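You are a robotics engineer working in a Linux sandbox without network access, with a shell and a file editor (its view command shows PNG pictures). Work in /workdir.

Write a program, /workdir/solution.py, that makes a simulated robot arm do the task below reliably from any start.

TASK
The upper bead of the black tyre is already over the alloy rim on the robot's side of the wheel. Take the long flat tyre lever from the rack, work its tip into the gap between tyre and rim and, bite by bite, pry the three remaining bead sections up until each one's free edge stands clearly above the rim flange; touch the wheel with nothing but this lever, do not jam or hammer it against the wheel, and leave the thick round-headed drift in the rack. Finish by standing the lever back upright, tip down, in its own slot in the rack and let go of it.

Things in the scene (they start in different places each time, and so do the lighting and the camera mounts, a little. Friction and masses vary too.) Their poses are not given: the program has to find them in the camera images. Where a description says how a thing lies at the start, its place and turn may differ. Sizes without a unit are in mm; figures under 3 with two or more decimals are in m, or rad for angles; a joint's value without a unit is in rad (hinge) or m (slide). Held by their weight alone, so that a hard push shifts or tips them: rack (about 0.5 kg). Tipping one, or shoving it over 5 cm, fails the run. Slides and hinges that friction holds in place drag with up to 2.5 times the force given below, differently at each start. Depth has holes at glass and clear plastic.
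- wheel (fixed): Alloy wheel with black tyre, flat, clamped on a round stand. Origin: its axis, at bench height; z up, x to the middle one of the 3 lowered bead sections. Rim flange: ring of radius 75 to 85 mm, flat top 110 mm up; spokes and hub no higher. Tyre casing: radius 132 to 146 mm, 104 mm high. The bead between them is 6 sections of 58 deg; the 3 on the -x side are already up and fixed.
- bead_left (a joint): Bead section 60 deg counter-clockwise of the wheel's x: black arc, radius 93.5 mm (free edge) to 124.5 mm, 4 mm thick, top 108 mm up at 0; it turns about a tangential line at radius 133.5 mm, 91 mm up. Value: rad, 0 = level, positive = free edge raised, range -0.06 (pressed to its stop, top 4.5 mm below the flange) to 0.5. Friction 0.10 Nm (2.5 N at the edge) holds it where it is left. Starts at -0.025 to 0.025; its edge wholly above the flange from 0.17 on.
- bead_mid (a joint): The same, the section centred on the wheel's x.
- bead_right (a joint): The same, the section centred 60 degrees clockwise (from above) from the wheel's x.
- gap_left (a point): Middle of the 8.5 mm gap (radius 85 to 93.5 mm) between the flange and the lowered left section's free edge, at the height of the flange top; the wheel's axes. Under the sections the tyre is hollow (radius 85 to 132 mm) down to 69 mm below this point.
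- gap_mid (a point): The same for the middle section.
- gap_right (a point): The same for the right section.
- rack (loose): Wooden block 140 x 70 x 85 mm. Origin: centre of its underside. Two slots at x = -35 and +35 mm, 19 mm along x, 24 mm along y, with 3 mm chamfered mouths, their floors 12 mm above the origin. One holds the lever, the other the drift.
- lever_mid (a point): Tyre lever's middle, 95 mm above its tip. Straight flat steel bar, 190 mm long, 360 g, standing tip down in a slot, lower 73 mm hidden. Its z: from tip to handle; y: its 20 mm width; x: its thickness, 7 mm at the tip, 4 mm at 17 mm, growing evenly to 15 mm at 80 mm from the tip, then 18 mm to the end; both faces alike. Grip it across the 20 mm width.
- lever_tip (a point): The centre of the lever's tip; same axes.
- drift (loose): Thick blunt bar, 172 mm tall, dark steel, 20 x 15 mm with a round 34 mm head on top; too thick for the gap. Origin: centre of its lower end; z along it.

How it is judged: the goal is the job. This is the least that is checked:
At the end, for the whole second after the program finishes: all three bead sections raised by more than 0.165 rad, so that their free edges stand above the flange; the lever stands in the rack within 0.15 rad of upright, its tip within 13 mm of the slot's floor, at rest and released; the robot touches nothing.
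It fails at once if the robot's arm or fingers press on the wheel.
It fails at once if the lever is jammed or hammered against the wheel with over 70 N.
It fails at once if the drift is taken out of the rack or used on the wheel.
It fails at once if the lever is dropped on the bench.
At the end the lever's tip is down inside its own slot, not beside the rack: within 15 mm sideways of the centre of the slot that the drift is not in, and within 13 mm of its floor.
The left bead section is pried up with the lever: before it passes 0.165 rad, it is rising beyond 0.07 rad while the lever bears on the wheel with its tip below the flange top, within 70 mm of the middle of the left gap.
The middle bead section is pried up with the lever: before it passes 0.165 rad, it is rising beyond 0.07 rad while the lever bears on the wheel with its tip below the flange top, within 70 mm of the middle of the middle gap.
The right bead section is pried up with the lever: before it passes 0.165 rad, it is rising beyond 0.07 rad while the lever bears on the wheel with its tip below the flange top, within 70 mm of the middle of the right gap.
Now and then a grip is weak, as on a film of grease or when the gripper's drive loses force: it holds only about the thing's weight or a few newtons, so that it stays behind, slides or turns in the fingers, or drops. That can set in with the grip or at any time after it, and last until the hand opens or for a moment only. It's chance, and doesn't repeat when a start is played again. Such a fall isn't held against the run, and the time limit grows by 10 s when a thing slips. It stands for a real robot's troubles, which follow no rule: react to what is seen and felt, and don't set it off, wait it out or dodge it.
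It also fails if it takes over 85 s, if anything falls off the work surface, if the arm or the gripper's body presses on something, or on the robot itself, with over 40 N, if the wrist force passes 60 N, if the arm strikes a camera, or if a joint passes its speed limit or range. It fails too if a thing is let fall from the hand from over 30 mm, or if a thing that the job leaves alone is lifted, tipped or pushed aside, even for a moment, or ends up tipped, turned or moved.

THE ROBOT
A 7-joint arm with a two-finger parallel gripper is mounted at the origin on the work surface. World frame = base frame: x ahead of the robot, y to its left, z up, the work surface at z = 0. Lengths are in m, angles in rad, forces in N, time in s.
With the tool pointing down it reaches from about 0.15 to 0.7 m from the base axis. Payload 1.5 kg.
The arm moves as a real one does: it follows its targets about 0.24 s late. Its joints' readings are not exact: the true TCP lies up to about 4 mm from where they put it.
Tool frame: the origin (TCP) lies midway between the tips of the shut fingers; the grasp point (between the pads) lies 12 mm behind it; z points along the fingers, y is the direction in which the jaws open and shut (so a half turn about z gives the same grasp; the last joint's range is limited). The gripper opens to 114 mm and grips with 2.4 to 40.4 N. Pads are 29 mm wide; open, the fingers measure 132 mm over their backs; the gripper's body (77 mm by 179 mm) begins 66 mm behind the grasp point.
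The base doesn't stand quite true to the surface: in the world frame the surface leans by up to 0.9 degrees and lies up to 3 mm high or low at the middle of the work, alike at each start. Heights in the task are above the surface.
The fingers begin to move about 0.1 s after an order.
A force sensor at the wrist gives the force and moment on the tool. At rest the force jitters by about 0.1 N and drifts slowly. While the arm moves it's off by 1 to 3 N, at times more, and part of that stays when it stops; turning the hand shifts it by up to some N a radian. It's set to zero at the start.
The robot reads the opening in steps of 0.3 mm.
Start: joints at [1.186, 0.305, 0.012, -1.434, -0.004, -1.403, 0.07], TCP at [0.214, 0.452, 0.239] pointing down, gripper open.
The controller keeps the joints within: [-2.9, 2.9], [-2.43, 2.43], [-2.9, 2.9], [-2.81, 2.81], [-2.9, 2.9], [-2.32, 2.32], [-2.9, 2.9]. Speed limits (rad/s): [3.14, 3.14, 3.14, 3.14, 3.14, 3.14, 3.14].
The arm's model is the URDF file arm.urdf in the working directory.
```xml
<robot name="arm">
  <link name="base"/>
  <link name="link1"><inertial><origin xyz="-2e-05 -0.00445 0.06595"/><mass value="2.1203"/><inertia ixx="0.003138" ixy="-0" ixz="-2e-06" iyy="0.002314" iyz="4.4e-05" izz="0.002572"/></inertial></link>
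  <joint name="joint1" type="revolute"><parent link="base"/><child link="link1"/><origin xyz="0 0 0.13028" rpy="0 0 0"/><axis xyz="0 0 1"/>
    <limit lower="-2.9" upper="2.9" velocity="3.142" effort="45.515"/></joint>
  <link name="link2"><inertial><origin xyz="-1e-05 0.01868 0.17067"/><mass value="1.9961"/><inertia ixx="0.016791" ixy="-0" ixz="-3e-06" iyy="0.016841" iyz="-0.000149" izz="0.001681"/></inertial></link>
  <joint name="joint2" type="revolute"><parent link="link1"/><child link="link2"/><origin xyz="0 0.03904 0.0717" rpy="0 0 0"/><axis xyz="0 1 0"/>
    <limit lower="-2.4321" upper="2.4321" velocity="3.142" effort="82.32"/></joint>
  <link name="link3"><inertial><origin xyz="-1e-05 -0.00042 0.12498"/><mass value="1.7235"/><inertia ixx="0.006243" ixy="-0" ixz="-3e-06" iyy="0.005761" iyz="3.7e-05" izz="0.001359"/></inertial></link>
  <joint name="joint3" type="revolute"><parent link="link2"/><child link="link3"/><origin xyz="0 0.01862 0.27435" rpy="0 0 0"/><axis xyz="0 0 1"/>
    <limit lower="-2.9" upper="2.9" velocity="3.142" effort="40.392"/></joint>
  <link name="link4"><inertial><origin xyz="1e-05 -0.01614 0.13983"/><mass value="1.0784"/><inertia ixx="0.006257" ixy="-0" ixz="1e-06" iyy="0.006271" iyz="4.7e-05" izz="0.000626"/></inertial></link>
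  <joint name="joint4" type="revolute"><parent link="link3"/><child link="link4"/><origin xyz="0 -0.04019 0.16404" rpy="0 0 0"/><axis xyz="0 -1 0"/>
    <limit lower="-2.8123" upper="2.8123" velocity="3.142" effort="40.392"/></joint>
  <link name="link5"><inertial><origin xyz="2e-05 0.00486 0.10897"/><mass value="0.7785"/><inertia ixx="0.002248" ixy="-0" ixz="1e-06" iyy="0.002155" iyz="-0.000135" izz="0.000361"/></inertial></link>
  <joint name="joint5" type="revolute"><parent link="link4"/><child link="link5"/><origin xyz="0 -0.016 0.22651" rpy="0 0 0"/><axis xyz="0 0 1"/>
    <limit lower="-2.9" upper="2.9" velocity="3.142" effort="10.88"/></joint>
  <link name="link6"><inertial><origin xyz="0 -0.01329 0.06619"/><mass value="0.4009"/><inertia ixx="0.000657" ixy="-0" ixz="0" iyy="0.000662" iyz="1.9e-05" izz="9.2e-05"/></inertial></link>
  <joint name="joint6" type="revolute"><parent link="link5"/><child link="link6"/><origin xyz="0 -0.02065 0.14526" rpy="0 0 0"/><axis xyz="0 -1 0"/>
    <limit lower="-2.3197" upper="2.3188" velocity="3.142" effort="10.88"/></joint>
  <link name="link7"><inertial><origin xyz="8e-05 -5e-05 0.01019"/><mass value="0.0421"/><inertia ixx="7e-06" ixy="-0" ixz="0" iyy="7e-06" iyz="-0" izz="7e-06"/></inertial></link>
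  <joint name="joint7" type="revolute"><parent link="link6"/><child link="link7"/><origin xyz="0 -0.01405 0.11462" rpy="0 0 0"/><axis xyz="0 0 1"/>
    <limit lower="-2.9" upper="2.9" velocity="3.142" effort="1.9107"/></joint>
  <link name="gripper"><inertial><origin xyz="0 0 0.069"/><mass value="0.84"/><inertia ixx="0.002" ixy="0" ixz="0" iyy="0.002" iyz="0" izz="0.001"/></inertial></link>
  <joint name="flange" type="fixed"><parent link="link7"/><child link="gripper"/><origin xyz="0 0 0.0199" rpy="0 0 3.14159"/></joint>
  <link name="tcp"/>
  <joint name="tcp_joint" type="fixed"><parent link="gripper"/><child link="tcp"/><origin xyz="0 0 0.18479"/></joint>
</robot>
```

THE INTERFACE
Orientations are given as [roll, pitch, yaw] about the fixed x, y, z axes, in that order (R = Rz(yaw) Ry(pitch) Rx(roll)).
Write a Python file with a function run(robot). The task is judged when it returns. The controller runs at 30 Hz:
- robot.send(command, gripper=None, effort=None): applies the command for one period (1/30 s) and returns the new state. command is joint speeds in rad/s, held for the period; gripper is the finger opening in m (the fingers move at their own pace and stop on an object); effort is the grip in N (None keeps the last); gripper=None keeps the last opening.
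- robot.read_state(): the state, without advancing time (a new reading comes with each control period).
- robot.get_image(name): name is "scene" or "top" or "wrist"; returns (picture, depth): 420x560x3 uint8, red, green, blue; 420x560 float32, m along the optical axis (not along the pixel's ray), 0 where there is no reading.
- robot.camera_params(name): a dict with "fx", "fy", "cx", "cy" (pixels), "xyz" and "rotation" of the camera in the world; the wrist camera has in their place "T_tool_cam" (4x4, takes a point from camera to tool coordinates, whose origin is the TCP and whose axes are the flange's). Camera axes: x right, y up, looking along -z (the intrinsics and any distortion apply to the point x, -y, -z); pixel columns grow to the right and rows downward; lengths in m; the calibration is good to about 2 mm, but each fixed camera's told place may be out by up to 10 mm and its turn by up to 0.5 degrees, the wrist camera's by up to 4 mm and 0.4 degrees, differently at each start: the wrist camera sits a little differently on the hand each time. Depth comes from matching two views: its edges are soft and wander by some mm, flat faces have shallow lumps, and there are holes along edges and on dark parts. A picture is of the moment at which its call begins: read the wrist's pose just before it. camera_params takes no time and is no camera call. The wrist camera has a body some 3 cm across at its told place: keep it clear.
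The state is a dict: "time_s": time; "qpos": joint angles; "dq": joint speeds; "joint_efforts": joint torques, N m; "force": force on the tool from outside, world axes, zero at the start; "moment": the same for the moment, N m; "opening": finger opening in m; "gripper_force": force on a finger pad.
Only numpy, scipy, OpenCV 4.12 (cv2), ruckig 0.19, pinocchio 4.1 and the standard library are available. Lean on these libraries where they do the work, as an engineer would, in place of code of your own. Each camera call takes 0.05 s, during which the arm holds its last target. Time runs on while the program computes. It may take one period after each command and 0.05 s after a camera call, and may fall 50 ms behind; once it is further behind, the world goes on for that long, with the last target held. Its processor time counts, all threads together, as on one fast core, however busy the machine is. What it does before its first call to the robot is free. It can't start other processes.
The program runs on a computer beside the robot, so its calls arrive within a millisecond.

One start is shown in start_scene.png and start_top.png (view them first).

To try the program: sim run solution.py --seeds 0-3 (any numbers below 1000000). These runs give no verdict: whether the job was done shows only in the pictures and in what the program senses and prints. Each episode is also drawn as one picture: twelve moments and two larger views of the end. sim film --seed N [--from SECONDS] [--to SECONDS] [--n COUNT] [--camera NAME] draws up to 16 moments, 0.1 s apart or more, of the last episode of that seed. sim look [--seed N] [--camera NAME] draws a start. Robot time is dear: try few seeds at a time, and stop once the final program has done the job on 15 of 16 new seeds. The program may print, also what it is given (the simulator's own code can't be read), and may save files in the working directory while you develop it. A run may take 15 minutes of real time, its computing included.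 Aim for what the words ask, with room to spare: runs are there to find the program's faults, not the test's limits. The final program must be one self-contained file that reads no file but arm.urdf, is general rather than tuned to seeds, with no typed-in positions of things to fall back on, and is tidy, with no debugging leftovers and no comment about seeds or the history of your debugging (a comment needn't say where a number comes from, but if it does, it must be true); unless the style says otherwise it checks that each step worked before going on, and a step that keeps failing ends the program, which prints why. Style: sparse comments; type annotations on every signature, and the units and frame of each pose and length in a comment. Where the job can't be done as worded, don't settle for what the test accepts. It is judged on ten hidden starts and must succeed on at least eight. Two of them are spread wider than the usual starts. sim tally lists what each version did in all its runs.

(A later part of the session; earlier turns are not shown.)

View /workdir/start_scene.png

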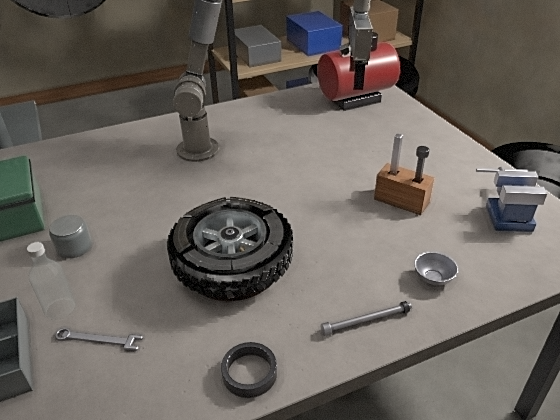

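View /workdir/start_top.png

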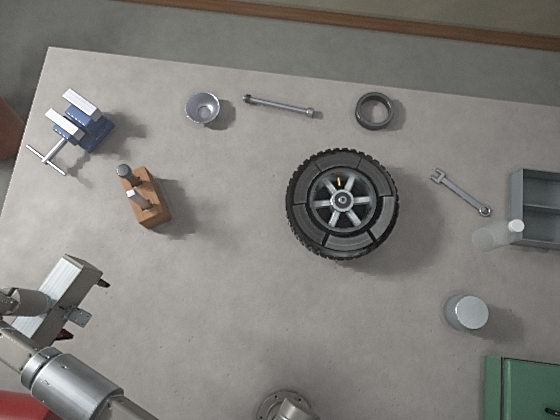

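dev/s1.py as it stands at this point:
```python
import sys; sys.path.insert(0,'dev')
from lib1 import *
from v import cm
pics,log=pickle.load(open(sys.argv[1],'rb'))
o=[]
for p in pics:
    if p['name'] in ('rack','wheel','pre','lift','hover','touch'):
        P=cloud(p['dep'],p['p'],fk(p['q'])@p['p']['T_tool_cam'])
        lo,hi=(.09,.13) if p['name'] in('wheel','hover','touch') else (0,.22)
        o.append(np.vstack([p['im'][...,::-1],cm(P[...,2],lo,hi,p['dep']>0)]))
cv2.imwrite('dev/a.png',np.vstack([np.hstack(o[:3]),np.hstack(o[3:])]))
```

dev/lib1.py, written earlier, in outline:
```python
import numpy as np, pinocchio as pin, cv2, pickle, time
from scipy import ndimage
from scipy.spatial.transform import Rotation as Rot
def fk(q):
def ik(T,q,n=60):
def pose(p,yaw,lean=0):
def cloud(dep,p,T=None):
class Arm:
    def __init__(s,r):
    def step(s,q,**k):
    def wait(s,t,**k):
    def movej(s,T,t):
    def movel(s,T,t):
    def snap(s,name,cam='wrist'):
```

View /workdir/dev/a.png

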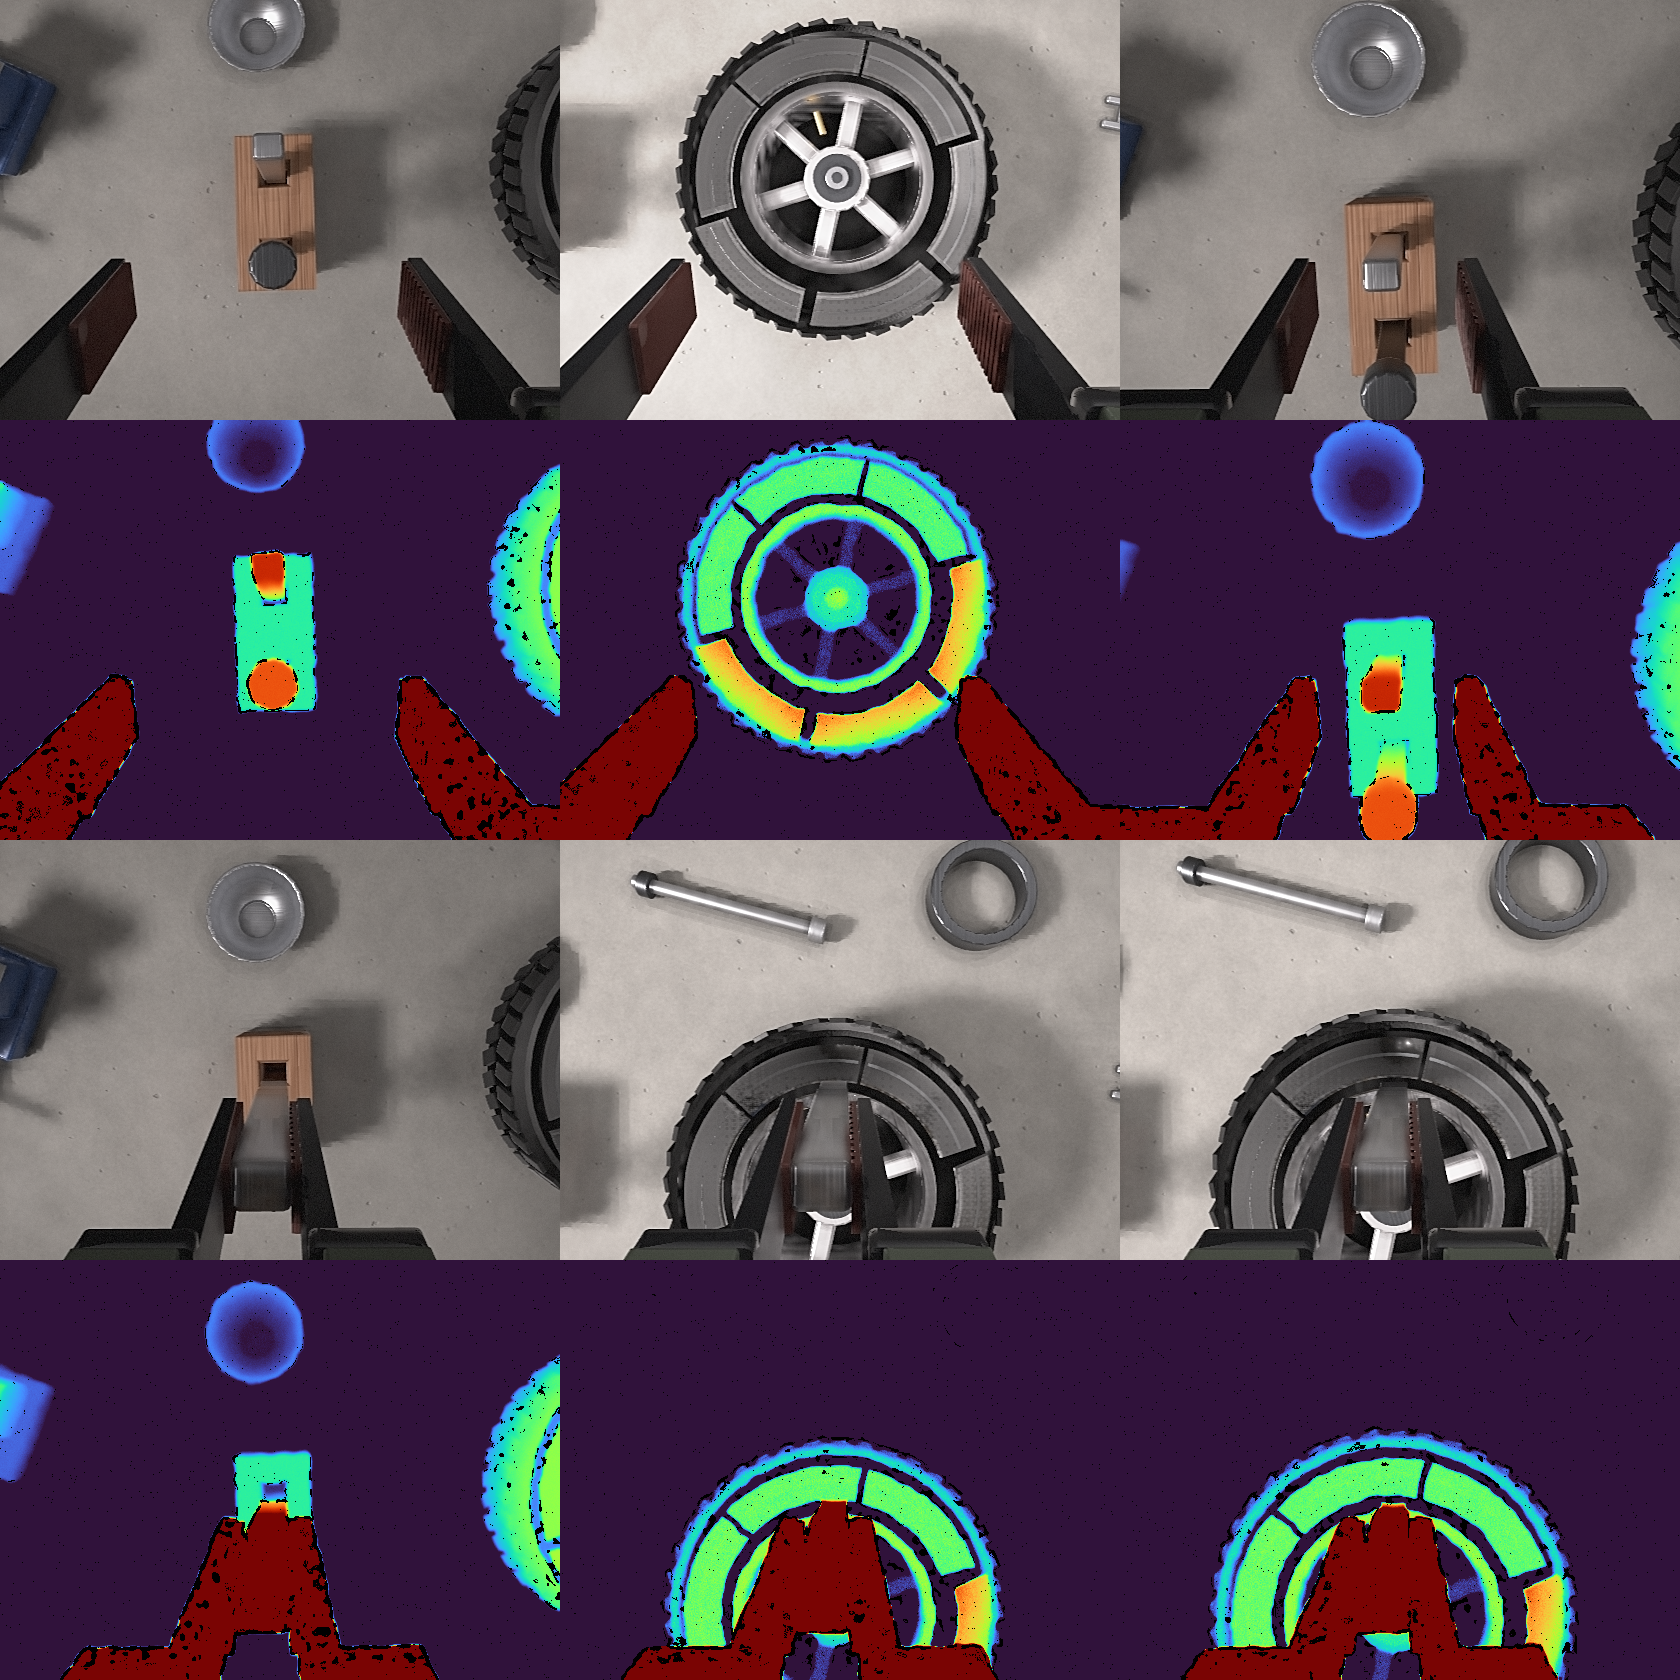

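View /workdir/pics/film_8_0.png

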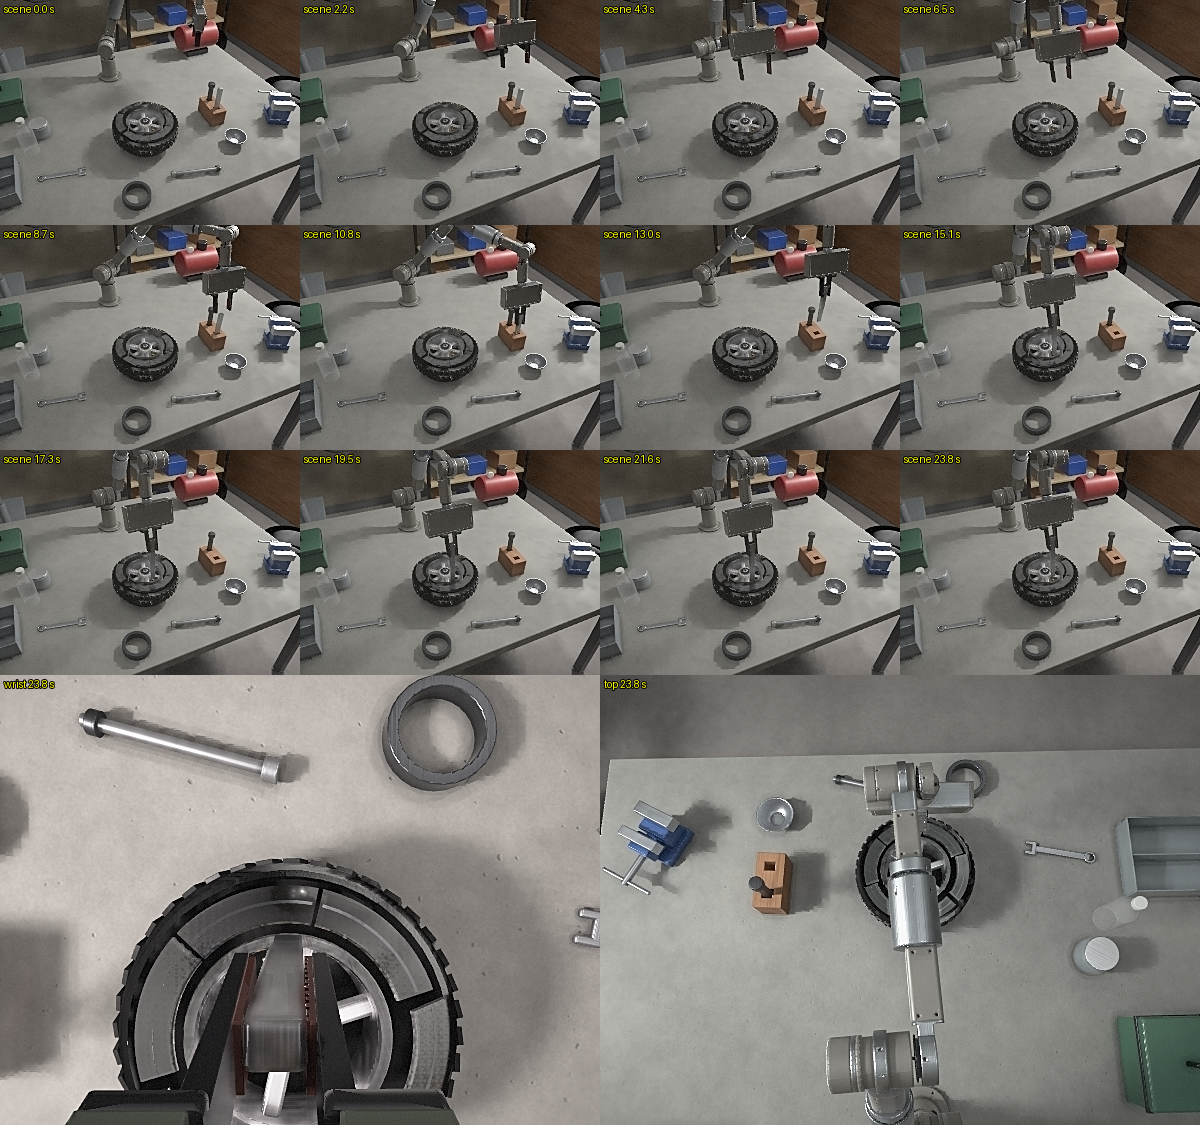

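```bash
cd /workdir; python3 dev/s1.py dev/p1_0.454.pkl; cat > dev/s2.py <<'E'
import sys; sys.path.insert(0,'dev')
from lib1 import *
np.set_printoptions(precision=2,suppress=True,linewidth=200)
pics,log=pickle.load(open(sys.argv[1],'rb'))
for i,(q,s) in enumerate(log):
    t=s['time_s']
    if (i%9==0) or (t>20.3 and t<22.6 and i%2==0):
        a=fk(q);b=fk(s['qpos'])
        print(f"{t:5.2f}",a[:3,3]*1e3,(b-a)[:3,3]*1e3,s['force'],s['moment'],round(s['opening']*1e3,1),round(s['gripper_force'],1))
E
python3 dev/s2.py dev/p1_0.582.pkl
```

View /workdir/dev/a.png

```text
 0.13 [211.38 451.78 234.29] [ 0.63 -0.31 -0.1 ] [-0.05 -0.05 -0.37] [0.01 0.   0.  ] 114.2 0.0
 0.43 [222.72 452.14 235.21] [-9.58 -1.15 -0.83] [-0.25 -0.31 -0.42] [0.   0.01 0.  ] 114.2 0.0
 0.73 [271.33 450.86 239.4 ] [-37.46   0.48   1.41] [-0.85 -0.49 -0.45] [0.01 0.01 0.  ] 114.2 0.0
 1.03 [353.66 438.31 247.44] [-61.81   9.53  -1.25] [0.68 0.88 0.75] [ 0.01  0.05 -0.01] 114.2 0.0
 1.33 [442.07 409.77 257.61] [-65.85  21.32  -2.66] [-0.36 -0.1  -0.62] [-0.02  0.07 -0.01] 114.2 0.0
 1.63 [505.35 378.76 266.11] [-44.91  19.47  -1.11] [ 2.38 -1.35  1.55] [-0.06  0.07 -0.06] 114.2 0.0
 1.93 [530.07 363.93 269.77] [-16.94   6.45   2.58] [ 3.24 -1.8   0.75] [-0.05  0.1  -0.04] 114.2 0.0
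 2.23 [531.6  362.96 270.  ] [-0.33 -1.17  5.17] [ 1.76 -1.71  0.41] [-0.05  0.14 -0.05] 114.2 0.0
 2.53 [531.6  362.96 270.  ] [ 1.63 -1.32  5.48] [ 1.55 -1.99  0.28] [-0.05  0.15 -0.06] 114.2 0.0
 2.88 [531.91 361.91 270.11] [ 1.77 -0.55  5.44] [ 1.94 -2.08  0.22] [-0.06  0.15 -0.05] 114.2 0.0
 3.18 [539.31 335.   272.8 ] [-2.85 22.82  2.45] [ 2.24 -1.74  0.15] [-0.02  0.12 -0.05] 114.2 0.0
 3.48 [552.37 260.91 279.25] [-6.72 56.1  -0.16] [ 2.01 -0.34 -0.13] [-0.    0.14 -0.02] 114.2 0.0
 3.78 [553.18 159.05 285.86] [ 3.9  74.31  0.35] [ 2.32 -2.01  1.55] [-0.02  0.12 -0.04] 114.2 0.0
 4.08 [536.37  68.31 289.32] [17.09 61.21  3.09] [ 2.71 -3.26  0.72] [-0.07  0.11 -0.05] 114.2 0.0
 4.38 [518.06  15.88 290.02] [16.09 31.88  5.21] [ 0.25 -1.04  0.11] [-0.08  0.14 -0.05] 114.2 0.0
 4.68 [512.05   2.11 290.  ] [5.64 2.27 5.55] [ 1.49 -2.91  0.7 ] [-0.06  0.14 -0.04] 114.2 0.0
 4.98 [512.   2. 290.] [ 1.39 -1.66  4.73] [ 2.2  -1.99  0.47] [-0.08  0.15 -0.04] 114.2 0.0
 5.28 [512.   2. 290.] [ 1.07 -0.05  4.59] [ 2.12 -1.99  0.27] [-0.05  0.15 -0.05] 114.2 0.0
 5.68 [512.58   2.73 290.01] [ 0.29 -3.94  4.6 ] [ 1.99 -1.75  0.47] [-0.06  0.15 -0.04] 103.7 0.0
 5.98 [527.07  22.05 289.8 ] [-12.87 -19.59   4.87] [ 2.1  -1.71  0.83] [-0.07  0.17 -0.06] 70.2 0.0
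 6.28 [562.24  80.75 285.79] [-25.64 -50.58   8.66] [ 0.35 -2.44  0.76] [-0.08  0.14 -0.06] 60.0 0.0
 6.58 [597.3  175.37 271.64] [-23.35 -74.84  16.74] [ 0.66 -3.43  0.04] [-0.08  0.11 -0.05] 60.0 0.0
 6.88 [611.37 274.67 249.17] [ -6.99 -76.38  22.72] [ 3.38 -2.04  2.45] [-0.07  0.06 -0.05] 60.0 0.0
 7.18 [609.28 339.5  230.76] [  3.61 -48.28  18.8 ] [ 1.66 -0.92  1.03] [-0.04  0.08 -0.03] 60.0 0.0
 7.48 [607.13 357.54 225.1 ] [  1.8  -11.97   9.32] [ 2.06 -1.14 -0.01] [-0.03  0.07 -0.03] 60.0 0.0
 7.78 [607.11 357.68 225.06] [ 2.23 -2.68  6.24] [ 2.26 -1.5  -0.11] [-0.05  0.07 -0.04] 60.0 0.0
 8.13 [607.11 357.68 225.04] [ 3.11 -3.36  5.86] [ 1.88 -1.85  0.04] [-0.04  0.08 -0.03] 60.0 0.0
 8.43 [607.11 357.68 212.91] [ 3.23 -1.08 17.98] [ 1.69 -2.22  0.62] [-0.05  0.06 -0.03] 60.0 0.0
 8.73 [607.11 357.68 175.38] [ 2.82 -0.98 34.46] [ 2.91 -1.74  0.95] [-0.06  0.07 -0.04] 60.0 0.0
 9.03 [607.11 357.68 141.94] [ 2.71 -0.94 29.58] [ 1.93 -2.81  1.6 ] [-0.06  0.07 -0.04] 60.0 0.0
 9.33 [607.11 357.68 135.06] [ 2.82 -1.24 10.77] [ 2.41 -1.96 -0.35] [-0.05  0.06 -0.04] 60.0 0.0
 9.63 [607.11 357.68 135.06] [ 3.04 -1.28  6.3 ] [ 2.17 -2.12  0.16] [-0.06  0.07 -0.05] 60.0 0.0
 9.98 [607.11 357.68 135.06] [ 2.97 -1.31  5.78] [ 1.92 -2.21  0.25] [-0.07  0.06 -0.05] 58.7 0.0
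10.28 [607.11 357.68 135.06] [ 2.94 -1.34  5.69] [ 2.07 -2.16  0.32] [-0.07  0.07 -0.03] 27.3 0.0
10.58 [607.11 357.68 135.06] [ 2.97 -1.31  5.68] [ 2.04 -1.91  0.36] [-0.05  0.06 -0.02] 19.8 40.0
10.93 [607.11 357.68 135.08] [ 2.99 -1.33  5.68] [ 2.1  -1.95  0.35] [-0.04  0.06 -0.03] 19.8 40.0
11.23 [607.11 357.68 146.52] [ 2.54 -1.65 -5.79] [ 2.08 -1.13  0.69] [ 0.04 -0.01 -0.02] 19.8 25.4
11.53 [607.11 357.68 188.53] [  0.39  -2.44 -34.38] [ 1.84 -2.04 -5.37] [ 0.04  0.23 -0.03] 19.8 40.0
11.83 [607.11 357.68 243.09] [  1.8   -2.12 -39.34] [ 1.23 -2.63 -4.06] [-0.03  0.22 -0.04] 19.8 40.0
12.13 [607.11 357.68 278.72] [  1.76  -2.25 -22.37] [ 2.36 -2.12 -4.1 ] [-0.03  0.21 -0.04] 19.8 40.0
12.43 [607.11 357.68 285.06] [ 1.04 -2.33  2.89] [ 1.87 -1.77 -3.21] [-0.05  0.2  -0.04] 19.8 40.0
12.73 [607.11 357.68 285.06] [ 1.37 -2.24  5.32] [ 2.1  -1.92 -3.75] [-0.05  0.22 -0.04] 19.8 40.0
13.08 [607.12 357.67 285.06] [ 1.6  -2.18  5.56] [ 2.38 -1.91 -3.62] [-0.06  0.2  -0.04] 19.8 40.0
13.38 [612.94 345.77 284.69] [-3.63  8.81  5.88] [ 1.82 -1.93 -3.93] [-0.07  0.26 -0.03] 19.8 40.0
13.68 [634.56 294.15 282.96] [-15.05  40.91   3.87] [ 2.73 -1.47 -3.66] [-0.01  0.2  -0.04] 19.8 40.0
13.98 [659.34 204.58 279.38] [-15.9   67.23   7.04] [ 1.   -1.49 -1.5 ] [ 0.01  0.22 -0.04] 19.8 40.0
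14.28 [669.79 105.54 274.58] [-4.37 71.42  8.21] [ 2.77 -1.67 -3.48] [-0.04  0.24 -0.05] 19.8 40.0
14.58 [666.59  32.72 270.43] [ 4.85 47.49  7.98] [ 2.77 -2.12 -4.63] [-0.11  0.29 -0.05] 19.8 40.0
14.88 [662.72   3.79 268.62] [ 3.85 14.13  6.39] [ 1.5  -3.51 -4.47] [-0.15  0.34 -0.07] 19.8 40.0
15.18 [662.43   2.   268.5 ] [ 1.15 -0.66  5.47] [ 1.78 -1.71 -3.45] [-0.08  0.36 -0.04] 19.8 40.0
15.48 [662.43   2.   268.5 ] [ 0.82 -1.59  5.35] [ 1.72 -1.73 -3.37] [-0.06  0.36 -0.03] 19.8 40.0
15.88 [662.41   2.   268.5 ] [ 0.79 -2.65  5.39] [ 2.18 -1.69 -3.61] [-0.05  0.35 -0.05] 19.8 40.0
16.18 [655.32   2.   268.5 ] [ 6.37 -2.84  5.28] [ 2.2  -1.86 -3.43] [-0.06  0.33 -0.05] 19.8 40.0
16.48 [653.43   2.   268.5 ] [ 2.   -3.64  5.59] [ 2.24 -1.71 -3.71] [-0.05  0.36 -0.04] 19.8 40.0
16.78 [653.43   2.   268.5 ] [ 0.87 -3.45  5.33] [ 1.97 -1.62 -3.66] [-0.05  0.35 -0.05] 19.8 40.0
17.08 [653.43   2.   266.17] [ 0.82 -2.82  7.22] [ 2.18 -1.83 -3.06] [-0.06  0.34 -0.04] 19.8 40.0
17.38 [653.43   2.   263.17] [ 0.77 -2.78  7.87] [ 2.06 -2.11 -3.7 ] [-0.06  0.36 -0.05] 19.8 40.0
17.68 [653.43   2.   260.17] [ 0.77 -2.77  8.25] [ 1.43 -1.72 -3.73] [-0.06  0.36 -0.05] 19.8 40.0
17.98 [653.43   2.   257.17] [ 0.78 -2.74  8.65] [ 1.67 -1.55 -3.35] [-0.06  0.36 -0.04] 19.8 40.0
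18.28 [653.43   2.   254.17] [ 0.77 -2.7   9.07] [ 2.21 -1.87 -3.56] [-0.05  0.35 -0.05] 19.8 40.0
18.58 [653.43   2.   251.17] [ 0.82 -2.65  8.58] [ 1.83 -1.6  -3.2 ] [-0.06  0.37 -0.04] 19.8 40.0
18.88 [653.43   2.   248.17] [ 0.95 -2.87  7.72] [ 2.21 -1.71 -3.41] [-0.07  0.35 -0.05] 19.8 40.0
19.18 [653.43   2.   245.17] [ 0.99 -2.88  7.61] [ 1.66 -1.75 -3.27] [-0.06  0.35 -0.05] 19.8 40.0
19.48 [653.43   2.   242.17] [ 1.02 -2.68  7.61] [ 1.81 -1.74 -3.55] [-0.05  0.36 -0.04] 19.8 40.0
19.78 [653.43   2.   239.17] [ 1.5  -2.76  8.45] [ 1.62 -1.61 -0.7 ] [-0.03  0.32 -0.04] 19.8 40.0
20.08 [653.43   2.   237.83] [ 2.57 -3.05  9.6 ] [-0.33 -1.18  7.58] [ 0.04  0.38 -0.03] 19.8 40.0
20.32 [653.43   2.   237.83] [ 2.9  -3.08  9.55] [-0.45 -1.3   8.67] [ 0.03  0.4  -0.03] 19.8 40.0
20.38 [653.43   2.   237.83] [ 2.93 -3.08  9.54] [-0.49 -1.32  8.69] [ 0.04  0.38 -0.03] 19.8 40.0
20.45 [653.43   2.   237.83] [ 2.93 -3.08  9.54] [-0.53 -1.3   8.75] [ 0.04  0.39 -0.02] 19.8 40.0
20.52 [653.43   2.   237.83] [ 2.94 -3.08  9.55] [-0.57 -1.34  8.78] [ 0.03  0.39 -0.03] 19.8 40.0
20.58 [653.43   2.   237.83] [ 2.94 -3.09  9.55] [-0.52 -1.27  8.78] [ 0.04  0.4  -0.03] 19.8 40.0
20.65 [653.43   2.   237.83] [ 2.94 -3.08  9.54] [-0.5  -1.29  8.79] [ 0.04  0.39 -0.03] 19.8 40.0
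20.68 [653.43   2.   237.83] [ 2.94 -3.08  9.54] [-0.46 -1.38  8.83] [ 0.04  0.39 -0.02] 19.8 40.0
20.72 [653.43   2.   237.83] [ 2.94 -3.08  9.54] [-0.52 -1.31  8.8 ] [ 0.04  0.39 -0.04] 19.8 40.0
20.78 [653.43   2.   237.83] [ 2.93 -3.08  9.54] [-0.55 -1.34  8.75] [ 0.04  0.4  -0.03] 19.8 40.0
20.85 [653.43   2.   237.83] [ 2.94 -3.08  9.54] [-0.54 -1.36  8.84] [ 0.04  0.4  -0.03] 19.8 40.0
20.92 [653.43   2.   237.83] [ 2.94 -3.07  9.54] [-0.61 -1.24  8.78] [ 0.04  0.4  -0.03] 19.8 40.0
21.03 [653.43   2.   237.94] [ 2.94 -3.08  9.43] [-0.5  -1.3   8.77] [ 0.03  0.4  -0.04] 19.8 40.0
21.10 [653.43   2.   238.6 ] [ 2.94 -3.07  8.78] [-0.56 -1.27  8.85] [ 0.04  0.4  -0.03] 19.8 40.0
21.17 [653.43   2.   240.15] [ 2.94 -3.08  7.23] [-0.54 -1.29  8.8 ] [ 0.04  0.4  -0.04] 19.8 40.0
21.23 [653.43   2.   242.71] [ 2.94 -3.08  4.67] [-0.45 -1.29  8.79] [ 0.05  0.39 -0.03] 19.8 40.0
21.30 [653.43   2.   246.23] [ 2.8  -3.08  1.13] [-0.23 -0.94  8.64] [ 0.05  0.25 -0.02] 19.8 40.0
21.33 [653.43   2.   248.3 ] [ 2.66 -3.07 -0.93] [ 0.55 -1.21  7.84] [ 0.03  0.11 -0.02] 19.8 40.0
21.37 [653.43   2.   250.53] [ 2.52 -3.06 -3.12] [ 1.23 -1.38  5.76] [-0.01 -0.   -0.03] 19.8 40.0
21.43 [653.43   2.   255.34] [ 1.99 -3.03 -7.8 ] [ 3.69 -1.23 -0.03] [-0.02 -0.24 -0.04] 19.8 40.0
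21.50 [653.43   2.   260.33] [ -1.57  -3.19 -12.6 ] [ 1.   -1.7  -3.44] [-0.06  0.44 -0.04] 19.8 40.0
21.57 [653.43   2.   265.14] [ -2.5   -3.07 -15.76] [ 1.81 -1.15 -5.41] [-0.06  0.44 -0.05] 19.8 40.0
21.63 [653.43   2.   269.44] [ -1.08  -3.1  -14.97] [ 2.17 -1.39 -3.52] [-0.05  0.33 -0.04] 19.8 40.0
21.70 [653.43   2.   272.96] [ -0.19  -3.11 -13.61] [ 1.75 -2.13 -3.31] [-0.07  0.31 -0.05] 19.8 40.0
21.77 [653.43   2.   275.52] [  0.17  -2.91 -11.79] [ 2.19 -0.79 -2.95] [-0.03  0.34 -0.05] 19.8 40.0
21.83 [653.43   2.   277.07] [ 0.59 -3.04 -9.14] [ 2.97 -1.53 -3.27] [-0.07  0.31 -0.06] 19.8 40.0
21.90 [653.43   2.   277.73] [ 0.65 -2.92 -5.67] [ 1.76 -1.65 -3.03] [-0.04  0.36 -0.03] 19.8 40.0
21.93 [653.43   2.   277.82] [ 0.75 -2.88 -3.8 ] [ 2.14 -1.45 -2.2 ] [-0.03  0.34 -0.03] 19.8 40.0
21.97 [653.43   2.   277.83] [ 0.83 -2.95 -2.04] [ 1.5  -1.24 -3.14] [-0.05  0.34 -0.04] 19.8 40.0
22.03 [653.43   2.   277.83] [ 0.8  -3.01  0.78] [ 1.64 -1.55 -2.88] [-0.05  0.35 -0.05] 19.8 40.0
22.10 [653.43   2.   277.83] [ 0.74 -2.88  2.56] [ 1.99 -1.93 -2.94] [-0.04  0.35 -0.05] 19.8 40.0
22.17 [653.43   2.   277.83] [ 0.65 -2.86  3.62] [ 1.9  -1.7  -3.63] [-0.06  0.35 -0.04] 19.8 40.0
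22.23 [653.43   2.   277.83] [ 0.61 -2.58  4.24] [ 1.7  -1.68 -3.35] [-0.04  0.36 -0.03] 19.8 40.0
22.30 [653.43   2.   277.83] [ 0.6  -2.46  4.62] [ 2.   -1.43 -3.6 ] [-0.04  0.35 -0.05] 19.8 40.0
22.37 [653.43   2.   277.83] [ 0.59 -2.42  4.87] [ 1.94 -1.31 -3.52] [-0.04  0.34 -0.04] 19.8 40.0
22.43 [653.43   2.   277.83] [ 0.61 -2.35  5.04] [ 2.05 -1.38 -3.48] [-0.05  0.35 -0.05] 19.8 40.0
```

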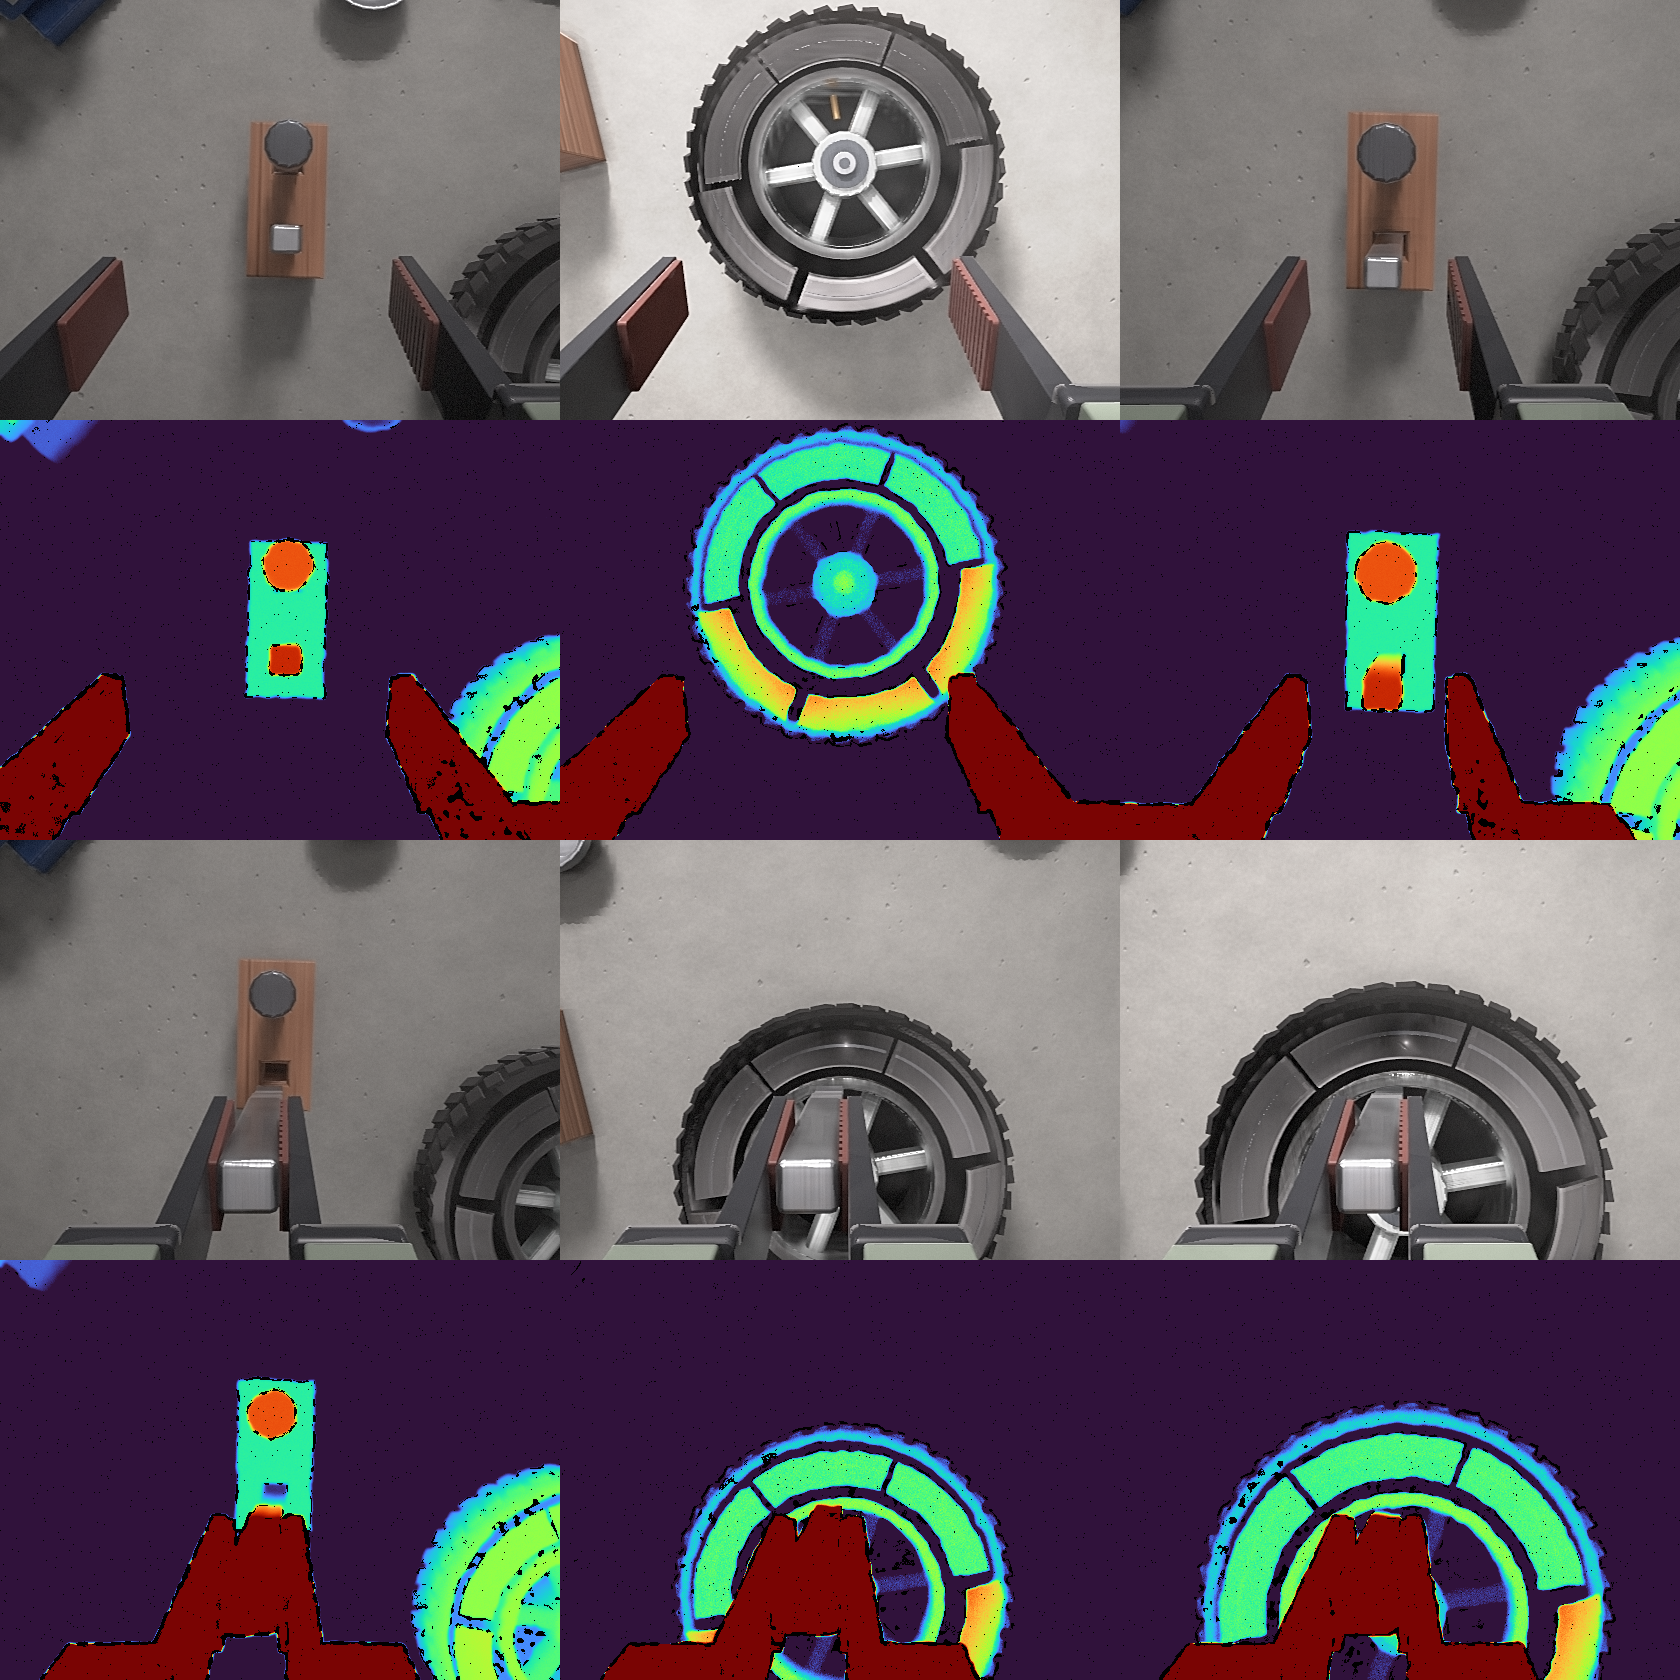

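```bash
cd /workdir; cat > dev/s3.py <<'E'
import sys; sys.path.insert(0,'dev')
from lib1 import *
from scipy.optimize import least_squares
np.set_printoptions(precision=2,suppress=True,linewidth=200)
def scat(x,y,xr,yr,s=6,col=None):
    W=int((xr[1]-xr[0])*s);H=int((yr[1]-yr[0])*s);im=np.full((H,W,3),255,np.uint8)
    for g in range(int(xr[0]),int(xr[1])):
        if g%10==0: im[:,int((g-xr[0])*s)]=200
    for g in range(int(yr[0]),int(yr[1])):
        if g%10==0: im[H-1-int((g-yr[0])*s)]=200
    u=((x-xr[0])*s).astype(int);v=H-1-((y-yr[0])*s).astype(int);k=(u>=0)&(u<W)&(v>=0)&(v<H);im[v[k],u[k]]=0
    return im
out=[];out2=[]
for f,w in (('dev/p1_0.582.pkl',[.582,0]),('dev/p1_0.454.pkl',[.464,.035])):
  pics,log=pickle.load(open(f,'rb'))
  off=np.array([1.186, 0.305, 0.012, -1.434, -0.004, -1.403, 0.07])-log[0][0]
  for p in pics:
    if p['name'] not in('top','s'):
        q,s=min(log,key=lambda l:abs(l[1]['time_s']-p['t']));print(p['name'],(s['qpos']-q-off)*1e3)
  for p in pics:
    if p['name'] in ('wheel','wheel2','hover','touch'):
        P=cloud(p['dep'],p['p'],fk(p['q'])@p['p']['T_tool_cam'])[p['dep']>0]
        c=np.array(w);pl=np.array([0,0,.11])
        for tol,band in((.008,.012),(.004,.009),(.003,.008),(.002,.008),(.0012,.008),(.0012,.008),(.0012,.008)):
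            d=P[:,:2]-c;r=np.hypot(*d.T);A=np.c_[d,np.ones(len(d))];h=P[:,2]-A@pl
            k=(abs(r-.08)<band)&(abs(h)<tol)
            c=c+np.linalg.lstsq(d[k]/r[k,None],r[k]-.08,rcond=None)[0]
            k&=abs(r-.08)<.003;pl=np.linalg.lstsq(A[k],P[k,2],rcond=None)[0]
        print(p['name'],c*1e3,pl*1e3,k.sum(),r[(abs(r-.08)<band)&(abs(h)<tol)].mean())
        if p['name'] in('wheel','hover'):
            ang=np.arctan2(d[:,1],d[:,0]);k=(abs(ang-.75)<.25)|(abs(ang-2.5)<.2)
            out.append(scat(r[k]*1e3,h[k]*1e3,(60,150),(-25,20),8))
    if p['name'] in ('lift','hover'):
        P=cloud(p['dep'],p['p'],p['p']['T_tool_cam'])[p['dep']>0]
        P=(P+[0,0,.012])@Rot.from_euler('y',-.2).as_matrix()
        k=(P[:,2]>-.06)&(P[:,2]<-.04)&(abs(P[:,0])<.008)&(abs(P[:,1])<.012);y0=np.median(P[k,1]);print('y0',y0)
        k=abs(P[:,1]-y0)<.005
        out2.append(scat(P[k,2]*1e3,P[k,0]*1e3,(-70,170),(-20,25),6))
cv2.imwrite('dev/a.png',np.vstack([np.hstack(out[:2]),np.hstack(out[2:])]+out2))
pics,log=pickle.load(open('dev/p1_0.582.pkl','rb'))
cv2.imwrite('dev/b.png',np.hstack([cv2.resize(p['im'][210:310,220:330,::-1],None,fx=5,fy=5,interpolation=cv2.INTER_NEAREST) for p in pics if p['name'] in('lift','hover','touch')]))
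E
python3 dev/s3.py
```

View /workdir/dev/a.png

View /workdir/dev/b.png

```text
rack [ 0.21 -0.15 -0.09  0.15  0.55 -0.17 -0.19]
wheel [-0.11  0.04  2.64  0.31  0.33  0.16 -0.73]
wheel2 [-0.11  0.04  2.64  0.31  0.33  0.16 -0.73]
pre [-4.86 -0.56  0.39  0.08  0.1   0.12 -0.12]
at [-0.21 -0.32 -0.23  0.5   0.39 -0.04 -0.39]
grip [-0.18 -0.1  -0.28  0.17  0.32  0.31 -2.11]
lift [-0.32 -0.03 -0.25 -0.08  0.39  0.11 -0.28]
hover [ 0.16 -0.06 -0.12  0.24  0.43  0.07 -0.64]
touch [ 0.18 -2.61 -0.75  5.45 -0.99  0.52  5.61]
wheel [573.58   0.23] [  1.3    1.69 108.32] 2971 0.07893595538438945
wheel2 [573.74   0.26] [  0.64   2.24 108.35] 2880 0.07879509592960572
y0 -0.0004667888754360718
hover [599.19  -2.86] [-19.62   3.43 108.67] 1414 0.08112885621623224
y0 -0.000493249844726938
touch [573.99   0.22] [  0.18   1.54 109.1 ] 1846 0.07963043792946425
rack [ 0.14 -0.07 -0.23  0.19  0.45  0.02 -0.32]
wheel [ 0.05  0.11 -0.28  0.29  0.39  0.25 -0.38]
wheel2 [ 0.05  0.11 -0.28  0.29  0.39  0.25 -0.38]
pre [-4.07 -0.55 -0.41  0.08  0.44  0.19 -0.36]
at [-0.21 -0.35 -0.22  0.46  0.38 -0.05 -0.41]
grip [-0.27 -0.05 -0.88  0.14 -0.38  0.13 -8.2 ]
lift [-0.3   0.04 -0.22 -0.05  0.67  0.12 -0.74]
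hover [ 0.04 -0.05 -0.13  0.24  0.52  0.11 -0.42]
touch [-0.1  -0.11 -0.31  0.18  0.46  0.06 -0.29]
wheel [458.82  32.82] [ -0.37  -3.03 107.47] 2908 0.07883194082434761
wheel2 [458.84  32.84] [  0.65  -2.42 107.39] 2857 0.07872143272316054
y0 -0.0012530238655855189
hover [459.84  33.95] [ -0.36  -2.   108.43] 1556 0.07951217131105755
y0 -0.0012107889609488977
touch [459.09  32.86] [  1.35  -2.17 108.23] 2885 0.07976333773288154
```

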